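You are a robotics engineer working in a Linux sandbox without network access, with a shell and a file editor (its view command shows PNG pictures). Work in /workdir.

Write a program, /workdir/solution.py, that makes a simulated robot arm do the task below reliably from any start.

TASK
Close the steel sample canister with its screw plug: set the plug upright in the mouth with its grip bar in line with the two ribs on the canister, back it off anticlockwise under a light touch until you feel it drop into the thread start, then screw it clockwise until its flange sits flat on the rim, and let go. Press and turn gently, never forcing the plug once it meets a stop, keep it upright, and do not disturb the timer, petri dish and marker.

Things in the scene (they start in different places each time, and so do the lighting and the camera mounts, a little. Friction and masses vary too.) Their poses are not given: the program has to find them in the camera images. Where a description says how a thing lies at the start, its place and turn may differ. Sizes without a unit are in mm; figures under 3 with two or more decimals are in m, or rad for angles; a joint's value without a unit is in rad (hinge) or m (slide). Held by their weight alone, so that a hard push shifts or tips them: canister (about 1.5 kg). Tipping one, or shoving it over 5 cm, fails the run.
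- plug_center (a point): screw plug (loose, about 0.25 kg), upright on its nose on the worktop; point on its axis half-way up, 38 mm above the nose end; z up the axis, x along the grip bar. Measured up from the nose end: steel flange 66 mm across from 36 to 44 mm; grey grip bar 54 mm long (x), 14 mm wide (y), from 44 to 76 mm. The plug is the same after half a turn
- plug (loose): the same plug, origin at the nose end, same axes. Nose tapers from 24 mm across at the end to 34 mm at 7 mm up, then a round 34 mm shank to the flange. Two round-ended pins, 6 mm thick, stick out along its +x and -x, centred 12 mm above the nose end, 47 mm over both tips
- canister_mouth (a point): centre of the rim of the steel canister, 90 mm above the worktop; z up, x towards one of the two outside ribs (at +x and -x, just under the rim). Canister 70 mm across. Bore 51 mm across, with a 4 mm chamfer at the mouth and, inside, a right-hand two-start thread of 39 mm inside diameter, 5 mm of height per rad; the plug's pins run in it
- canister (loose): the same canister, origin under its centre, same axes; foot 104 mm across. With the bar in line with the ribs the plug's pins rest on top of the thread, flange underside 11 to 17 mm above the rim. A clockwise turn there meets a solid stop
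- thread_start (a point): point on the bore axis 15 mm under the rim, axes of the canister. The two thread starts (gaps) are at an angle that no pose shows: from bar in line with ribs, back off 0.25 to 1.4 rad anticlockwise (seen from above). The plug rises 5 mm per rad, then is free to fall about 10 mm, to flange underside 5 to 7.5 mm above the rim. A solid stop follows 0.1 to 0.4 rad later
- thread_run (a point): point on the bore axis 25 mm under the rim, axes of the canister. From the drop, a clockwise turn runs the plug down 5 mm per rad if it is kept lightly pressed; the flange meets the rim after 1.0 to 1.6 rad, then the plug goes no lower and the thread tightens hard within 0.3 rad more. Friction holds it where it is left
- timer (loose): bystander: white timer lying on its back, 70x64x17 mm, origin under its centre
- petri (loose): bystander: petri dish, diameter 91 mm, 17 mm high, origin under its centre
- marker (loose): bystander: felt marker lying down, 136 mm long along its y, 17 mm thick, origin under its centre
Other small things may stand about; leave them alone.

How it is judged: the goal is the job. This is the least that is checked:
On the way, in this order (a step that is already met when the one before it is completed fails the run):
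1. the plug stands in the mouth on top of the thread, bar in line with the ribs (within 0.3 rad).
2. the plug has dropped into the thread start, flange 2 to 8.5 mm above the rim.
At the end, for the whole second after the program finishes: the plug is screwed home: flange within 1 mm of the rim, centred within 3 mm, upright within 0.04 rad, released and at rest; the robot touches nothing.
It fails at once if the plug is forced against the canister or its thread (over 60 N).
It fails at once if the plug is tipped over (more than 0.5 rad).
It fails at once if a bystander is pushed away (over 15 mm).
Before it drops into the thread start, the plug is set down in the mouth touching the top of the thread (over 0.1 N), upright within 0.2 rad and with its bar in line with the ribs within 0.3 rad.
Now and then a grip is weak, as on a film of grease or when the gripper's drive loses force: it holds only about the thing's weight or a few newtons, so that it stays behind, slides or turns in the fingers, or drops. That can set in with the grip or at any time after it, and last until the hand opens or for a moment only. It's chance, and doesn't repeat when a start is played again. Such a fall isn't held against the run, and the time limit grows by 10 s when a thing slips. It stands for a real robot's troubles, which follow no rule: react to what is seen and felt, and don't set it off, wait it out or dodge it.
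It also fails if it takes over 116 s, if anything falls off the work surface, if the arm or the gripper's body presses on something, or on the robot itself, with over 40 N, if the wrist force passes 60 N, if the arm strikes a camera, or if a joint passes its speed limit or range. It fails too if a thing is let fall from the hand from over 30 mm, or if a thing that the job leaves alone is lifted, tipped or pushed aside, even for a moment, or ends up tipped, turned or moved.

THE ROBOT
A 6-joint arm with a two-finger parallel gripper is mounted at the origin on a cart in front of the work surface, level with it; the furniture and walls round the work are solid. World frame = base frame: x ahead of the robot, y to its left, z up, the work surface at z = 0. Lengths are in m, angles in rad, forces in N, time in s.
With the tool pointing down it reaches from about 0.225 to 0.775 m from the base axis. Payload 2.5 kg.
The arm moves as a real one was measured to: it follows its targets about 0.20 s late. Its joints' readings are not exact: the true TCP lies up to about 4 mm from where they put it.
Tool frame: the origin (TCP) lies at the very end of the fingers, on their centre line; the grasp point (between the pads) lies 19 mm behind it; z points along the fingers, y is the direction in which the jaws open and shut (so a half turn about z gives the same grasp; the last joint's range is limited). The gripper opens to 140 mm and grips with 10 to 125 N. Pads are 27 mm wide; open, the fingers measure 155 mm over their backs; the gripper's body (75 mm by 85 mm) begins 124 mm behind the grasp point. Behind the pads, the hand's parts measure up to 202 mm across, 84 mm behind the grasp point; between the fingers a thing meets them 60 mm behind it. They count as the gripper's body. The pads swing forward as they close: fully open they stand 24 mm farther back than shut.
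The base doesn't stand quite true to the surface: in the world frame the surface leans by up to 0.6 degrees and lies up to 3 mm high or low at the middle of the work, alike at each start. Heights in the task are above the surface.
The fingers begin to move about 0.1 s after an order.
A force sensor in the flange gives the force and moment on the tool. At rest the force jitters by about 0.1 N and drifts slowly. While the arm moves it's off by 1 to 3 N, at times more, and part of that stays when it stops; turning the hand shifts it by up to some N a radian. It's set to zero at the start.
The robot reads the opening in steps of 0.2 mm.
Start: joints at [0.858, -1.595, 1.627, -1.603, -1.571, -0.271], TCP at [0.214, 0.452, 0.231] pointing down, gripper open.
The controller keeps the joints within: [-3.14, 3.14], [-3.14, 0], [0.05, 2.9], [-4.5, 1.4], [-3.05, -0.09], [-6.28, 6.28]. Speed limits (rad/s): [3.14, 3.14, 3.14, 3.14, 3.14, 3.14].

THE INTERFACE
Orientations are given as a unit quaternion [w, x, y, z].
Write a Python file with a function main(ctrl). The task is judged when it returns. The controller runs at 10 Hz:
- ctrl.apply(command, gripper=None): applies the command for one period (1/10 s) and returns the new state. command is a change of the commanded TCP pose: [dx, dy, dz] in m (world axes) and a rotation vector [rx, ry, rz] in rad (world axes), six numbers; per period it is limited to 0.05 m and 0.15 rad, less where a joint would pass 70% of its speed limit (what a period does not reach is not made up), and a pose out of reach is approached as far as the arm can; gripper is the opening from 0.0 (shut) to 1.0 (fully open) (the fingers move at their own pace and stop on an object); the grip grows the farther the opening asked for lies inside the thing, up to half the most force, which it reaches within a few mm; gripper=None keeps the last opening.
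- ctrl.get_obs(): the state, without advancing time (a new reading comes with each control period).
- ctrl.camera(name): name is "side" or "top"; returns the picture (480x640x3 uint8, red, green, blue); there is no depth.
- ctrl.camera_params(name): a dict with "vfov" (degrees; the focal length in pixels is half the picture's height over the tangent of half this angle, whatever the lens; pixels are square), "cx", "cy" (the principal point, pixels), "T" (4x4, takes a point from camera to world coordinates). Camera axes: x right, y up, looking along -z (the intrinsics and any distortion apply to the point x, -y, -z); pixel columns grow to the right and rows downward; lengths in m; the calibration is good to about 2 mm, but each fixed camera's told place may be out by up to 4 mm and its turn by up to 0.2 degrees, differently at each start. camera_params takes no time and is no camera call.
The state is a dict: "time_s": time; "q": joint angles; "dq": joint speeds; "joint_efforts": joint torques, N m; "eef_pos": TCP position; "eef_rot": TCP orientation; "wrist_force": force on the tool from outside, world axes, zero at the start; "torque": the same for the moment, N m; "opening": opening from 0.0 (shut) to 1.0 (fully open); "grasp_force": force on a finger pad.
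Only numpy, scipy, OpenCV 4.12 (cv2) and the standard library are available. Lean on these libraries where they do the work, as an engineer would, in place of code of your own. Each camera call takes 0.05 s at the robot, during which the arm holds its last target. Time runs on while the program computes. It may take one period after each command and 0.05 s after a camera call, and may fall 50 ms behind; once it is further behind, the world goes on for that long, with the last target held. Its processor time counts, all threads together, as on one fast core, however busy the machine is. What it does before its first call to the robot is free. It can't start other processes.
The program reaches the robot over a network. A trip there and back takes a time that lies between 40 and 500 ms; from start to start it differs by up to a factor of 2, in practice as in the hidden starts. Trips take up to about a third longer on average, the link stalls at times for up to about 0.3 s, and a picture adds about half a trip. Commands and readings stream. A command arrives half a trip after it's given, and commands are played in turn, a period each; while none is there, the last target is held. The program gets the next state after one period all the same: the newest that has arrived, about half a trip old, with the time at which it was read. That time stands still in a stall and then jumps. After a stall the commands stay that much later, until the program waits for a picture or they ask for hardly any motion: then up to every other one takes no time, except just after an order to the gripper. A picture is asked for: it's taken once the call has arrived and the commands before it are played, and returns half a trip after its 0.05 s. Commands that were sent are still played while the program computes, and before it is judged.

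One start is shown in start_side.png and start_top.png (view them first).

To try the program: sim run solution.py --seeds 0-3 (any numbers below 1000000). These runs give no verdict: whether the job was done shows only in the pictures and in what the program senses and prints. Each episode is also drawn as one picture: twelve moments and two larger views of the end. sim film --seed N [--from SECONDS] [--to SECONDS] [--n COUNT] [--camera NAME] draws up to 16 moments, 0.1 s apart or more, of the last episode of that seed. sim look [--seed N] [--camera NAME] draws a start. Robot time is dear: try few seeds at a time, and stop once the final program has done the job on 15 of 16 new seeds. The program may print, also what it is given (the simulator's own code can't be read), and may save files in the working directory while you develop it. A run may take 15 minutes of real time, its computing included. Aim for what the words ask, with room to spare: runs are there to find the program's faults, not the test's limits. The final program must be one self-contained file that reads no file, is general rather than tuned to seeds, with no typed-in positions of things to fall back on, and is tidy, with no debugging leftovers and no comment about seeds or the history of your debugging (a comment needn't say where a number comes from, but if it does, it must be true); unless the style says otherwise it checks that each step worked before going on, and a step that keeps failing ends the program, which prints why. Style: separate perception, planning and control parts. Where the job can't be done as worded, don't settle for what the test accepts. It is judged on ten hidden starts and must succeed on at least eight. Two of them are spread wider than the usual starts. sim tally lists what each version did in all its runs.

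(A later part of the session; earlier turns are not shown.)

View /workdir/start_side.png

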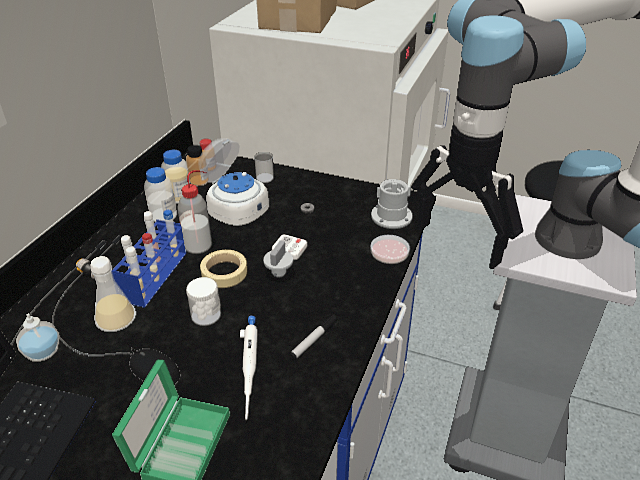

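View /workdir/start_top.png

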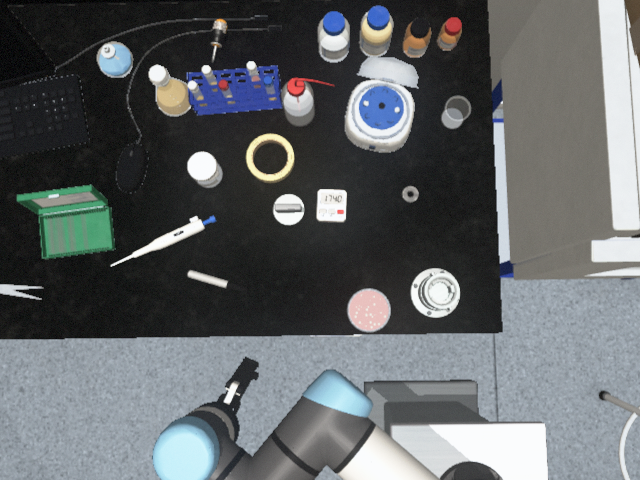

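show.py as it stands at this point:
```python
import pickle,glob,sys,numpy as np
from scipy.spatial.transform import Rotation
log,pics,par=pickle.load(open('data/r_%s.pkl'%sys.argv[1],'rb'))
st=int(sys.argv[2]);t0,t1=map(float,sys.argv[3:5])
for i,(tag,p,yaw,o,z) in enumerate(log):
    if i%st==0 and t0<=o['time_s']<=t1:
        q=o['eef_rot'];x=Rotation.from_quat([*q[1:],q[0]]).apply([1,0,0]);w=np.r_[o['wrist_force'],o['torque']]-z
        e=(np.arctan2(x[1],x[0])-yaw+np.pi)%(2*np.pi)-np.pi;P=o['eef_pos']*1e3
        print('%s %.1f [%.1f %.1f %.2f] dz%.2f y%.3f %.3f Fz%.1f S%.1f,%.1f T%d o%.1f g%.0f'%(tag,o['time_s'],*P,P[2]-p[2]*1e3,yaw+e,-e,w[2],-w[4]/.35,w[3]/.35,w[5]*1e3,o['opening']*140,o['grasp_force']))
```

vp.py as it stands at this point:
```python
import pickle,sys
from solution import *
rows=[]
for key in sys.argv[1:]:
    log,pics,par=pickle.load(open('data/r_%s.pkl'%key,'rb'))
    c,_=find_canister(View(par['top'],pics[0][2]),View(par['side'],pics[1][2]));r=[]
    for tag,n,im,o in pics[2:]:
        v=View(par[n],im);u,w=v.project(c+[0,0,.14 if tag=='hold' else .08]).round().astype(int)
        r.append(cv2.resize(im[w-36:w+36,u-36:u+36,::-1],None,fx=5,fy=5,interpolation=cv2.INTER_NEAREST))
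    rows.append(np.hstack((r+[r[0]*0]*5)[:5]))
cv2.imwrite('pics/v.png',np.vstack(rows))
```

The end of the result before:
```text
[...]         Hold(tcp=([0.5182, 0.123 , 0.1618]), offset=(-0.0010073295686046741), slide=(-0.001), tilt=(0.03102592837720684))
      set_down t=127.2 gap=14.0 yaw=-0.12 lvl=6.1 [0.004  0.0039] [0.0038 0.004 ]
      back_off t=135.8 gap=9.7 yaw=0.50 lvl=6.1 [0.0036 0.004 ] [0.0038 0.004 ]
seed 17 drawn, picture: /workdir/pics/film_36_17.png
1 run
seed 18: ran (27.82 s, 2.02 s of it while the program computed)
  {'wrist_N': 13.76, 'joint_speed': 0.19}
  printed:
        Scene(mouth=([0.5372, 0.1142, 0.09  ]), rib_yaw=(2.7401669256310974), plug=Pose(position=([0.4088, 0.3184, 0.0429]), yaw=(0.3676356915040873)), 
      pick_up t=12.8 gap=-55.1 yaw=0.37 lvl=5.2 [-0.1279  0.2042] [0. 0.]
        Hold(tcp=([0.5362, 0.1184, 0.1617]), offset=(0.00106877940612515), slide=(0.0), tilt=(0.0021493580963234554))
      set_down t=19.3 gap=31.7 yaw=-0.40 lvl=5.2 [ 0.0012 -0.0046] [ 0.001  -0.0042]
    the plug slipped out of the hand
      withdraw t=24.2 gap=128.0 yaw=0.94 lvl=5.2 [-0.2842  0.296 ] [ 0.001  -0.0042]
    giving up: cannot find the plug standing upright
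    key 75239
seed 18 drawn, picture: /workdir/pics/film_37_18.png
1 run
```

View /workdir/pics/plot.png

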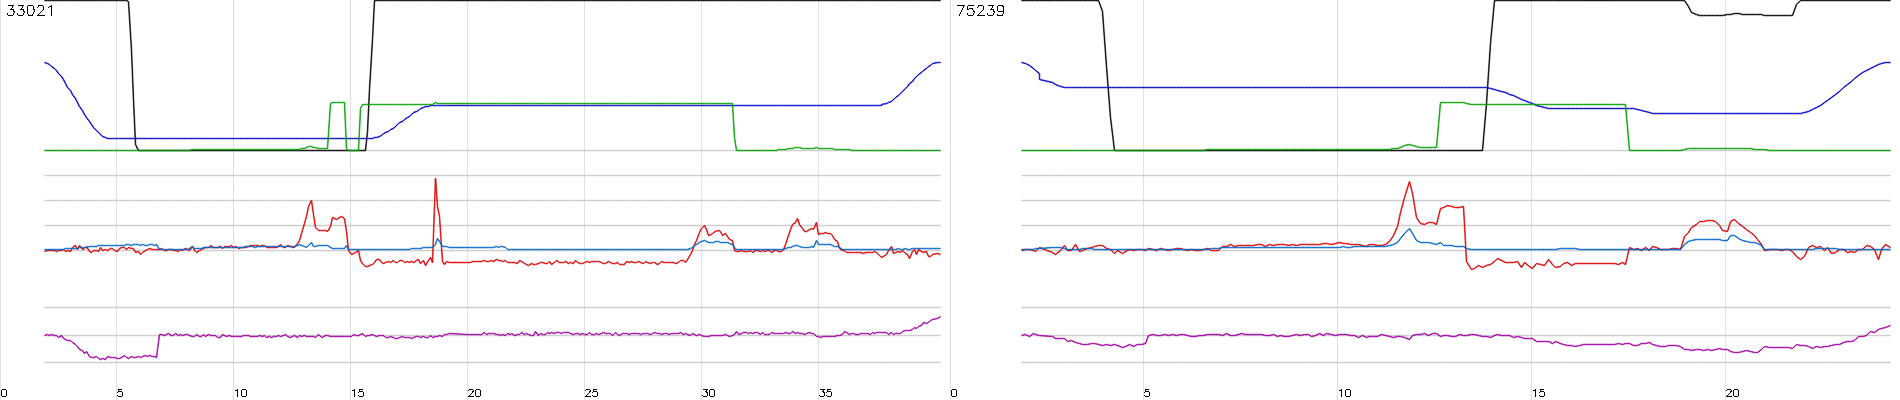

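```bash
cd /workdir; python3 show.py 33021 3 29 37; python3 vp.py 33021 75239; sim film --seed 17 --from 30 --to 45 --n 12 --camera side
```

View /workdir/pics/v.png

```text
set_d/touch 29.0 [577.5 84.9 148.17] dz0.90 y-0.157 0.000 Fz-2.5 S0.0,-0.1 T12 o8.8 g61
set_d/touch 29.3 [577.6 84.9 147.55] dz0.97 y-0.157 0.000 Fz-2.4 S0.0,-0.1 T12 o8.8 g61
set_d/touch 29.6 [577.6 84.8 147.08] dz1.08 y-0.157 0.000 Fz-0.1 S-0.5,-0.1 T8 o8.8 g62
set_d/touch 29.9 [577.7 84.9 146.66] dz0.24 y-0.157 0.000 Fz3.5 S-1.5,-0.3 T6 o8.8 g62
set_d/touch 30.2 [577.8 84.8 146.54] dz0.43 y-0.157 0.000 Fz4.1 S-1.3,-1.0 T-7 o8.8 g62
set_d/touch 30.5 [577.7 84.7 146.58] dz0.27 y-0.157 0.000 Fz3.5 S-1.1,-1.0 T-6 o8.8 g62
set_d 30.8 [577.8 84.8 146.59] dz0.02 y-0.157 0.000 Fz3.6 S-1.1,-1.1 T-5 o8.8 g62
set_d 31.1 [577.8 84.7 146.63] dz0.06 y-0.157 0.000 Fz2.8 S-0.9,-1.1 T-3 o8.8 g62
set_d 31.4 [577.7 84.8 146.64] dz0.07 y-0.157 0.000 Fz-0.1 S-0.3,-0.4 T0 o12.5 g17
set_d 31.7 [577.6 84.9 146.56] dz-0.01 y-0.157 0.000 Fz-0.2 S-0.1,0.0 T9 o23.7 g0
set_d/grip 32.0 [577.7 84.9 146.61] dz0.04 y-0.157 -0.000 Fz-0.2 S-0.1,0.0 T12 o24.1 g0
set_d/grip 32.3 [577.7 84.9 146.60] dz0.04 y-0.157 -0.000 Fz-0.2 S-0.1,0.0 T19 o18.3 g0
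set_d/grip/touch 32.6 [577.7 84.9 146.61] dz0.84 y-0.157 0.000 Fz-0.1 S-0.0,-0.0 T14 o15.5 g0
set_d/grip/touch 32.9 [577.7 84.9 146.52] dz1.17 y-0.157 -0.000 Fz-0.2 S-0.1,0.0 T4 o15.5 g0
set_d/grip/touch 33.2 [577.7 84.9 145.58] dz0.87 y-0.157 -0.000 Fz-0.1 S-0.0,-0.0 T10 o15.5 g0
set_d/grip/touch 33.5 [577.7 84.9 145.34] dz1.10 y-0.157 0.000 Fz0.1 S-0.1,0.1 T10 o15.5 g0
set_d/grip/touch 33.8 [577.9 84.9 144.94] dz0.24 y-0.157 -0.000 Fz4.1 S-0.5,0.3 T11 o15.5 g2
set_d/grip/touch 34.1 [578.0 84.9 144.73] dz0.27 y-0.157 0.000 Fz6.3 S-0.8,0.5 T19 o15.5 g3
set_d/grip/touch 34.4 [577.9 84.9 144.99] dz0.40 y-0.157 0.000 Fz3.7 S-0.4,0.4 T5 o15.5 g2
set_d/grip 34.7 [577.9 84.9 144.91] dz0.32 y-0.157 0.000 Fz4.4 S-0.5,0.4 T14 o15.5 g2
set_d/grip 35.0 [578.0 85.0 145.06] dz0.47 y-0.157 -0.000 Fz3.2 S0.7,0.7 T-9 o6.0 g2
withd 35.3 [578.0 85.0 145.06] dz0.02 y-0.157 -0.000 Fz3.5 S0.7,0.7 T-11 o6.0 g2
withd 35.6 [578.0 85.0 145.07] dz0.02 y-0.157 -0.000 Fz2.9 S0.7,0.6 T-10 o6.0 g2
withd 35.9 [577.8 84.9 145.23] dz0.18 y-0.157 0.000 Fz0.3 S0.5,0.1 T-2 o9.6 g0
withd 36.2 [577.7 84.9 145.09] dz0.04 y-0.157 0.000 Fz-0.5 S-0.0,-0.1 T15 o20.9 g0
withd 36.5 [577.7 84.9 145.08] dz0.03 y-0.157 -0.000 Fz-0.5 S-0.1,0.0 T10 o32.4 g0
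withd 36.8 [577.7 84.9 145.05] dz0.01 y-0.157 -0.000 Fz-0.5 S-0.0,0.0 T8 o44.0 g0
picture: /workdir/pics/part_0_17.png
```

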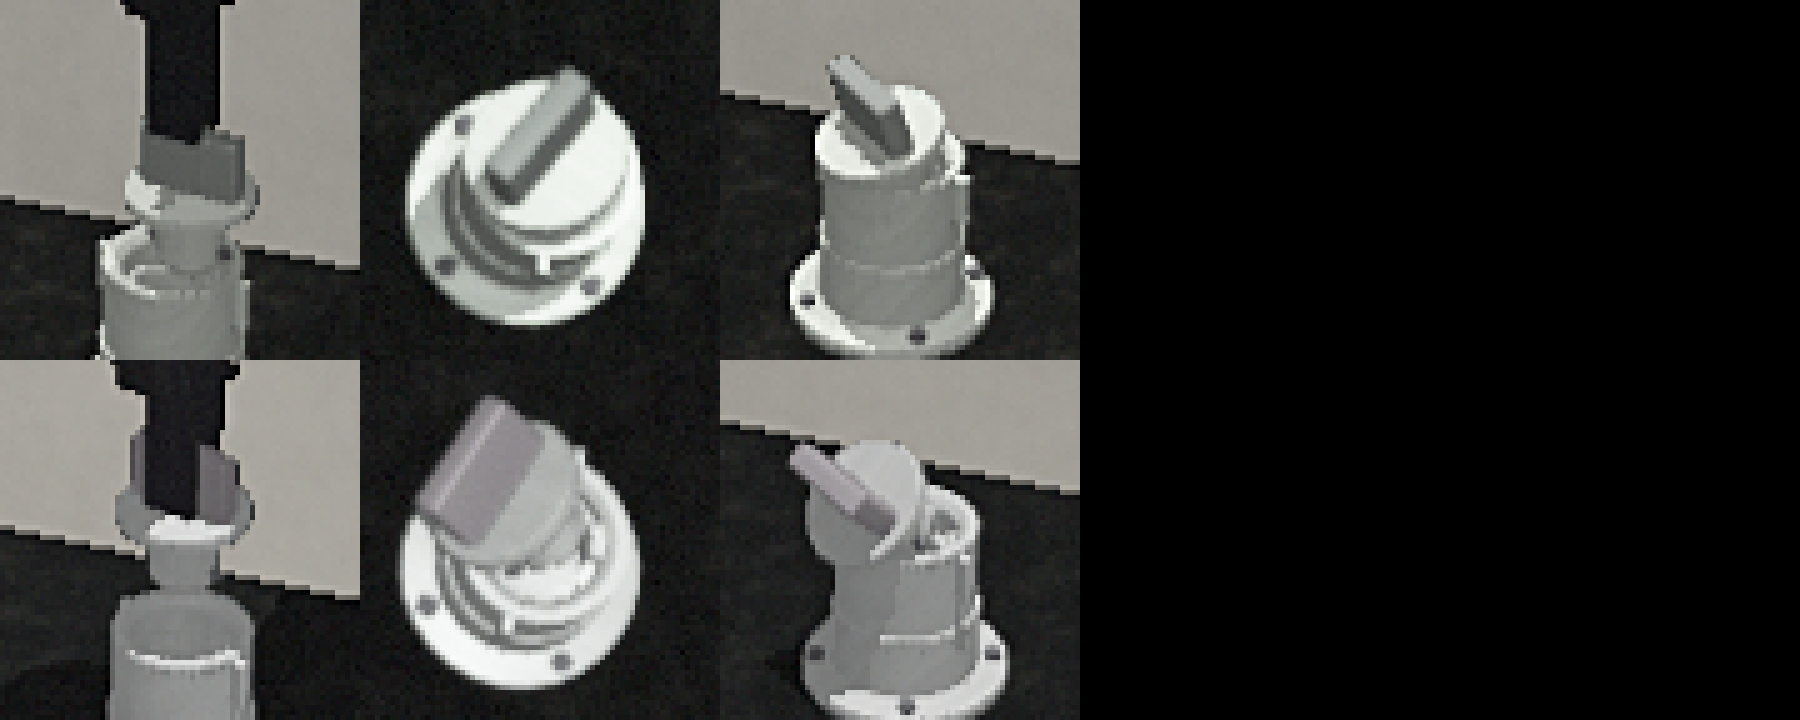

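View /workdir/pics/part_0_17.png

```bash
cd /workdir; python3 show.py 32008 2 25.5 31; echo; python3 show.py 32008 1 15.5 17.2;echo; python3 show.py 32008 4 80 87; echo; python3 show.py 62345 2 39.5 44.5; echo; python3 show.py 06256 1 13 15.5
```

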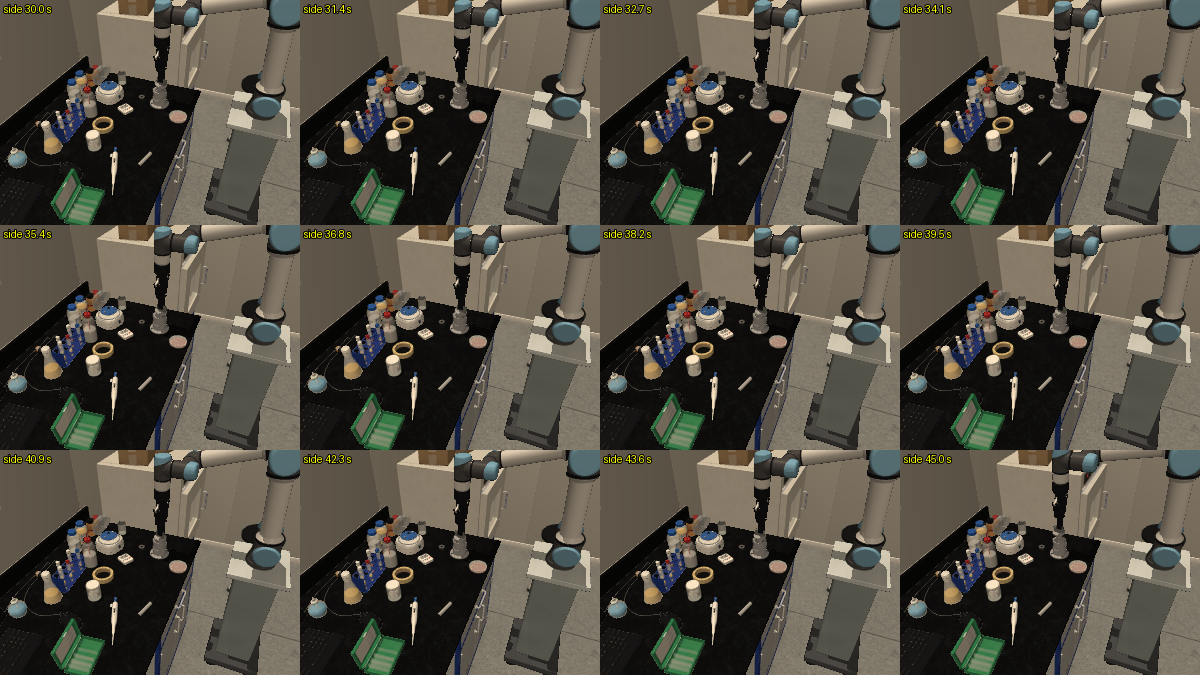

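```text
set_d/touch 25.6 [526.7 10.8 121.34] dz1.13 y-0.419 0.000 Fz-0.1 S0.0,0.0 T-5 o11.5 g65
set_d/touch 25.8 [526.6 10.8 120.78] dz1.09 y-0.419 -0.000 Fz0.1 S0.0,0.0 T-13 o11.5 g65
set_d/touch 26.0 [526.7 10.9 120.35] dz1.19 y-0.419 -0.000 Fz1.6 S-0.2,-0.0 T-3 o11.5 g65
set_d/touch 26.2 [526.8 10.8 120.09] dz0.25 y-0.419 0.000 Fz4.7 S-1.0,-0.0 T-18 o11.5 g65
set_d/touch 26.4 [527.0 10.7 119.80] dz0.20 y-0.419 0.000 Fz9.1 S-1.9,0.0 T-46 o11.5 g66
set_d/touch 26.6 [527.1 10.7 119.80] dz0.42 y-0.419 0.000 Fz8.8 S-1.6,-0.1 T-46 o11.5 g66
set_d/touch 26.8 [527.0 10.7 119.92] dz0.34 y-0.419 0.000 Fz6.6 S-0.8,-0.3 T-44 o11.5 g66
set_d/touch 27.0 [527.0 10.7 119.86] dz0.30 y-0.419 0.000 Fz8.0 S-1.2,-0.1 T-47 o11.5 g66
set_d 27.2 [527.0 10.7 119.88] dz0.37 y-0.419 0.000 Fz7.9 S-1.1,-0.2 T-50 o11.5 g66
set_d 27.4 [527.0 10.7 119.91] dz0.40 y-0.419 -0.000 Fz7.5 S-0.9,-0.2 T-52 o11.5 g66
set_d 27.6 [526.9 10.7 119.73] dz0.22 y-0.419 0.000 Fz3.1 S-0.0,0.0 T-5 o14.5 g0
set_d 27.8 [526.8 10.8 119.48] dz-0.02 y-0.419 0.000 Fz3.0 S-0.0,0.0 T-6 o20.7 g0
set_d/grip 28.0 [526.8 10.8 119.54] dz0.03 y-0.419 0.000 Fz3.0 S-0.1,-0.0 T-4 o24.1 g0
set_d/grip 28.2 [526.8 10.8 119.50] dz-0.01 y-0.419 0.000 Fz3.1 S-0.1,-0.0 T-1 o24.1 g0
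set_d/grip 28.4 [526.9 10.8 119.55] dz0.04 y-0.419 0.000 Fz3.5 S0.2,0.7 T-15 o21.3 g1
set_d/grip 28.6 [526.8 10.9 119.52] dz0.01 y-0.419 -0.000 Fz3.6 S0.5,0.4 T-14 o15.5 g1
set_d/grip/touch 28.8 [526.9 10.9 119.59] dz0.38 y-0.419 0.000 Fz3.6 S0.4,0.3 T-25 o15.5 g1
set_d/grip/touch 29.0 [526.9 10.8 119.60] dz0.40 y-0.419 -0.000 Fz3.4 S0.4,0.4 T-19 o15.5 g1
set_d/grip/touch 29.2 [527.0 10.9 119.45] dz0.27 y-0.419 0.000 Fz5.1 S0.0,0.6 T-23 o15.5 g1
set_d/grip 29.4 [527.0 10.8 119.46] dz0.28 y-0.419 0.000 Fz5.4 S-0.0,0.6 T-28 o15.5 g1
set_d/grip 29.6 [527.0 10.8 119.43] dz0.26 y-0.419 0.000 Fz5.5 S0.0,0.6 T-30 o15.5 g1
set_d/grip 29.8 [527.1 11.0 119.67] dz0.50 y-0.419 -0.000 Fz9.4 S-1.5,1.9 T-90 o11.5 g63
back_ 30.0 [527.1 11.0 119.65] dz0.23 y-0.419 0.022 Fz9.6 S-1.5,1.9 T-104 o11.5 g63
back_ 30.2 [527.1 11.0 119.68] dz0.05 y-0.419 0.066 Fz9.4 S-1.5,1.9 T-93 o11.5 g63
back_ 30.4 [527.1 10.9 119.72] dz-0.05 y-0.413 0.084 Fz8.0 S-1.3,1.1 T-130 o11.5 g63
back_ 30.6 [527.0 10.7 119.87] dz0.02 y-0.379 0.071 Fz8.1 S-1.0,0.4 T-146 o11.5 g63
back_ 30.8 [526.9 10.6 120.08] dz-0.06 y-0.342 0.074 Fz8.0 S-0.8,0.0 T-132 o11.5 g62

set_d 15.5 [510.8 108.7 167.16] dz-0.24 y-0.107 -0.151 Fz-3.5 S0.1,0.1 T-24 o11.7 g61
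set_d 15.6 [513.3 91.7 167.15] dz-0.25 y-0.141 -0.135 Fz-3.2 S0.1,0.1 T-21 o11.7 g61
set_d 15.7 [515.8 74.5 167.16] dz-0.24 y-0.174 -0.114 Fz-3.0 S0.1,0.0 T-23 o11.7 g61
set_d 15.8 [517.9 60.1 167.12] dz-0.28 y-0.203 -0.094 Fz-3.5 S0.1,0.1 T-31 o11.7 g61
set_d 15.9 [519.4 49.2 167.12] dz-0.28 y-0.224 -0.075 Fz-2.9 S0.1,0.1 T-32 o11.7 g61
set_d 16.0 [521.3 35.9 167.14] dz-0.27 y-0.250 -0.049 Fz-3.4 S0.1,-0.0 T-45 o11.7 g61
set_d 16.1 [522.6 26.7 167.13] dz-0.27 y-0.268 -0.031 Fz-3.4 S0.2,0.0 T-35 o11.7 g61
set_d 16.2 [523.6 19.7 167.14] dz-0.26 y-0.282 -0.017 Fz-3.5 S0.2,0.0 T-36 o11.7 g61
set_d 16.3 [524.3 15.0 167.16] dz-0.24 y-0.291 -0.008 Fz-3.3 S0.3,0.5 T-25 o11.7 g61
set_d 16.4 [524.6 12.6 167.14] dz-0.27 y-0.296 -0.003 Fz-2.2 S0.2,0.0 T-34 o12.9 g31
set_d 16.5 [524.7 11.7 167.12] dz-0.28 y-0.298 -0.001 Fz-3.0 S0.1,0.2 T-39 o11.5 g65

pick_/grip 80.3 [529.0 8.1 113.45] dz0.05 y-1.636 -0.000 Fz0.0 S0.0,-0.0 T-1 o34.0 g0
pick_/grip 80.7 [529.0 8.0 113.45] dz0.04 y-1.636 0.000 Fz-0.1 S0.0,0.0 T7 o19.7 g0
pick_/grip/touch 81.1 [529.0 8.1 113.41] dz1.20 y-1.636 0.000 Fz-0.1 S-0.4,0.0 T-13 o15.5 g0
pick_/grip/touch 81.5 [529.0 8.0 112.73] dz0.98 y-1.636 0.000 Fz0.6 S-0.5,0.1 T0 o15.5 g0
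pick_/grip/touch 81.9 [529.0 8.1 112.00] dz1.31 y-1.636 -0.000 Fz0.6 S-0.6,0.0 T-12 o15.5 g0
pick_/grip/touch 82.3 [529.0 8.1 110.98] dz1.19 y-1.636 0.000 Fz0.9 S-0.6,0.0 T-5 o15.5 g0
pick_/grip/touch 82.7 [529.0 8.1 110.17] dz1.09 y-1.636 0.000 Fz0.4 S-0.6,0.0 T-9 o15.5 g0
pick_/grip/touch 83.1 [529.0 8.1 109.36] dz1.22 y-1.636 -0.000 Fz0.3 S-0.6,0.0 T2 o15.5 g0
pick_/grip/touch 83.5 [529.0 8.1 108.46] dz1.19 y-1.636 0.000 Fz0.6 S-0.7,0.0 T2 o15.5 g0
pick_/grip/touch 83.9 [529.0 8.1 107.64] dz1.20 y-1.636 0.000 Fz0.4 S-0.7,0.0 T0 o15.5 g0
pick_/grip/touch 84.3 [529.0 8.1 106.78] dz1.18 y-1.636 -0.000 Fz0.7 S-0.7,0.0 T-3 o15.5 g0
pick_/grip/touch 84.7 [529.0 8.1 105.91] dz1.16 y-1.636 -0.000 Fz0.9 S-0.7,0.1 T-8 o15.5 g0
pick_/grip/touch 85.1 [528.9 8.0 105.06] dz1.16 y-1.636 0.000 Fz0.8 S-0.8,0.1 T-2 o15.5 g0
pick_/grip/touch 85.5 [529.0 8.0 104.19] dz1.18 y-1.636 0.000 Fz0.6 S-0.8,0.1 T-22 o15.5 g0
pick_/grip/touch 85.9 [529.2 8.0 103.81] dz0.28 y-1.635 -0.000 Fz8.6 S-2.9,0.6 T-14 o15.5 g4
pick_/grip/touch 86.3 [529.2 8.0 103.83] dz0.37 y-1.636 -0.000 Fz6.0 S-1.8,0.4 T-12 o15.5 g4
pick_/grip 86.7 [529.1 8.0 103.80] dz0.32 y-1.636 0.000 Fz4.7 S-0.4,0.2 T-8 o15.5 g3

back_ 39.6 [440.0 45.2 119.32] dz0.10 y0.870 -0.012 Fz6.3 S-0.7,0.7 T-257 o11.7 g63
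back_ 39.8 [440.0 45.2 119.41] dz0.19 y0.894 -0.036 Fz5.3 S-0.1,0.4 T-227 o11.7 g62
back_ 40.0 [439.9 45.2 119.49] dz0.27 y0.917 -0.059 Fz4.5 S0.1,0.2 T-216 o11.7 g62
back_ 40.2 [439.9 45.2 119.51] dz0.29 y0.883 -0.025 Fz5.1 S-0.1,0.3 T-199 o11.7 g62
back_ 40.4 [439.9 45.2 119.42] dz0.20 y0.862 -0.004 Fz4.2 S-0.3,0.4 T-191 o11.7 g62
back_ 40.6 [439.7 45.2 119.23] dz0.01 y0.859 -0.001 Fz1.7 S-0.2,0.5 T-190 o17.7 g0
back_ 40.8 [439.7 45.3 119.21] dz-0.02 y0.858 -0.000 Fz1.4 S-0.2,0.4 T-181 o22.9 g0
back_/grip 41.0 [439.7 45.3 119.21] dz-0.02 y0.858 -0.000 Fz1.4 S-0.1,0.5 T-207 o24.1 g0
back_/grip 41.2 [439.7 45.3 119.23] dz0.00 y0.858 -0.000 Fz1.3 S-0.1,0.5 T-195 o24.1 g0
back_/grip 41.4 [439.7 45.3 119.24] dz0.01 y0.858 -0.000 Fz2.3 S-0.2,0.5 T-193 o19.7 g1
back_/grip/touch 41.6 [439.7 45.3 119.21] dz0.39 y0.858 -0.000 Fz1.5 S-0.2,0.6 T-202 o15.5 g0
back_/grip/touch 41.8 [439.6 45.3 119.20] dz1.17 y0.858 -0.000 Fz1.4 S-0.2,0.6 T-198 o15.5 g0
back_/grip/touch 42.0 [439.7 45.3 119.19] dz1.37 y0.858 -0.000 Fz1.7 S-0.2,0.6 T-207 o15.5 g0
back_/grip/touch 42.2 [439.7 45.3 118.95] dz1.19 y0.858 -0.000 Fz3.7 S-0.6,0.8 T-209 o15.5 g1
back_/grip/touch 42.4 [439.9 45.3 118.59] dz0.16 y0.858 -0.000 Fz9.8 S-1.9,1.2 T-242 o15.5 g4
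back_/grip/touch 42.6 [440.0 45.3 118.44] dz0.30 y0.858 -0.000 Fz11.9 S-2.5,1.3 T-253 o15.5 g6
back_/grip/touch 42.8 [440.0 45.3 118.54] dz0.46 y0.858 -0.000 Fz9.4 S-1.6,1.1 T-245 o15.5 g5
back_/grip/touch 43.0 [440.0 45.2 118.69] dz0.35 y0.858 -0.000 Fz7.1 S-0.6,0.8 T-229 o15.5 g3
back_/grip/touch 43.2 [440.0 45.2 118.62] dz0.32 y0.858 -0.000 Fz8.3 S-0.9,0.9 T-247 o15.5 g4
back_/grip/touch 43.4 [440.0 45.3 118.59] dz0.31 y0.858 -0.000 Fz8.9 S-0.9,0.8 T-241 o15.5 g4
back_/grip 43.6 [440.0 45.3 118.70] dz0.42 y0.858 -0.000 Fz7.1 S-0.3,0.7 T-233 o15.5 g3
back_/grip 43.8 [440.0 45.3 118.72] dz0.44 y0.858 -0.000 Fz7.0 S-0.2,0.7 T-229 o15.5 g3
back_/grip 44.0 [440.0 45.1 118.89] dz0.60 y0.858 0.000 Fz11.4 S0.1,-0.5 T-192 o11.7 g62
back_/grip 44.2 [440.4 45.1 119.02] dz0.74 y0.858 -0.000 Fz10.1 S1.4,-0.4 T-166 o11.7 g62
back_ 44.4 [440.4 45.1 119.01] dz0.11 y0.858 0.044 Fz10.0 S1.5,-0.4 T-178 o11.7 g62

pick_/grip 13.0 [411.8 299.9 47.91] dz0.42 y0.600 0.000 Fz4.4 S0.3,-0.2 T-4 o15.5 g2
pick_/grip 13.1 [411.8 299.9 47.90] dz0.41 y0.600 0.000 Fz4.7 S0.2,-0.3 T-2 o15.5 g3
pick_/grip 13.2 [411.8 299.9 47.91] dz0.42 y0.600 0.000 Fz4.8 S0.3,-0.2 T2 o15.5 g3
pick_/grip 13.3 [411.8 299.9 47.91] dz0.42 y0.600 0.000 Fz4.9 S0.3,-0.2 T-1 o15.5 g3
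pick_/grip 13.4 [411.9 300.0 48.18] dz0.69 y0.600 0.000 Fz8.9 S-0.5,-0.3 T0 o11.7 g63
pick_/grip 13.5 [411.9 300.0 48.16] dz0.67 y0.600 0.000 Fz8.5 S-0.5,-0.3 T6 o11.7 g63
pick_/grip 13.6 [411.8 299.9 48.06] dz0.57 y0.600 0.000 Fz3.7 S-0.1,-0.2 T8 o12.9 g34
pick_/grip 13.7 [411.8 299.9 47.97] dz0.48 y0.600 0.000 Fz5.0 S0.5,-0.1 T0 o13.5 g16
pick_/grip 13.8 [411.8 299.9 47.96] dz0.47 y0.600 0.000 Fz5.1 S0.5,-0.1 T-3 o13.5 g15
pick_/grip 13.9 [411.8 299.9 47.99] dz0.50 y0.600 0.000 Fz5.3 S0.5,-0.1 T10 o13.5 g15
pick_/grip 14.0 [411.8 299.9 47.96] dz0.47 y0.600 0.000 Fz5.3 S0.5,-0.1 T3 o13.5 g15
pick_/grip 14.1 [411.8 299.9 47.97] dz0.48 y0.600 -0.000 Fz4.9 S0.5,-0.1 T0 o13.5 g15
pick_/grip 14.2 [411.7 299.9 47.91] dz0.42 y0.600 0.000 Fz4.5 S-0.2,0.8 T1 o16.5 g2
pick_/grip 14.3 [411.6 300.0 47.84] dz0.36 y0.600 -0.000 Fz3.9 S-0.0,0.5 T4 o20.3 g2
pick_/grip 14.4 [411.6 299.9 47.76] dz0.27 y0.600 0.000 Fz2.7 S-0.0,0.5 T0 o23.9 g1
pick_/grip 14.5 [411.6 299.9 47.75] dz0.26 y0.600 -0.000 Fz2.8 S-0.0,0.5 T-8 o23.9 g1
pick_/grip 14.6 [411.6 299.9 47.77] dz0.28 y0.600 0.000 Fz2.6 S-0.0,0.5 T-10 o23.9 g1
pick_/grip 14.7 [411.6 299.9 47.77] dz0.28 y0.600 -0.000 Fz2.6 S-0.0,0.5 T-5 o23.9 g1
pick_/grip 14.8 [411.6 299.9 47.75] dz0.26 y0.600 0.000 Fz2.7 S-0.1,0.5 T-4 o23.9 g1
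pick_/grip 14.9 [411.5 299.9 47.76] dz0.27 y0.600 -0.000 Fz2.7 S-0.0,0.5 T-7 o23.9 g1
pick_/grip 15.0 [411.8 299.8 47.86] dz0.37 y0.600 0.000 Fz3.6 S0.8,-1.0 T-5 o21.1 g2
pick_/grip 15.1 [411.7 299.8 47.88] dz0.39 y0.600 0.000 Fz4.4 S0.5,-0.7 T-5 o18.3 g2
pick_/grip 15.2 [411.7 300.0 47.93] dz0.44 y0.600 0.000 Fz5.1 S-0.7,1.1 T-3 o15.5 g3
pick_/grip/touch 15.3 [411.6 300.1 47.89] dz0.31 y0.600 -0.000 Fz5.1 S-0.7,1.1 T-9 o15.5 g3
pick_/grip/touch 15.4 [411.6 300.1 47.93] dz0.39 y0.600 -0.000 Fz5.1 S-0.7,1.1 T0 o15.5 g3
```

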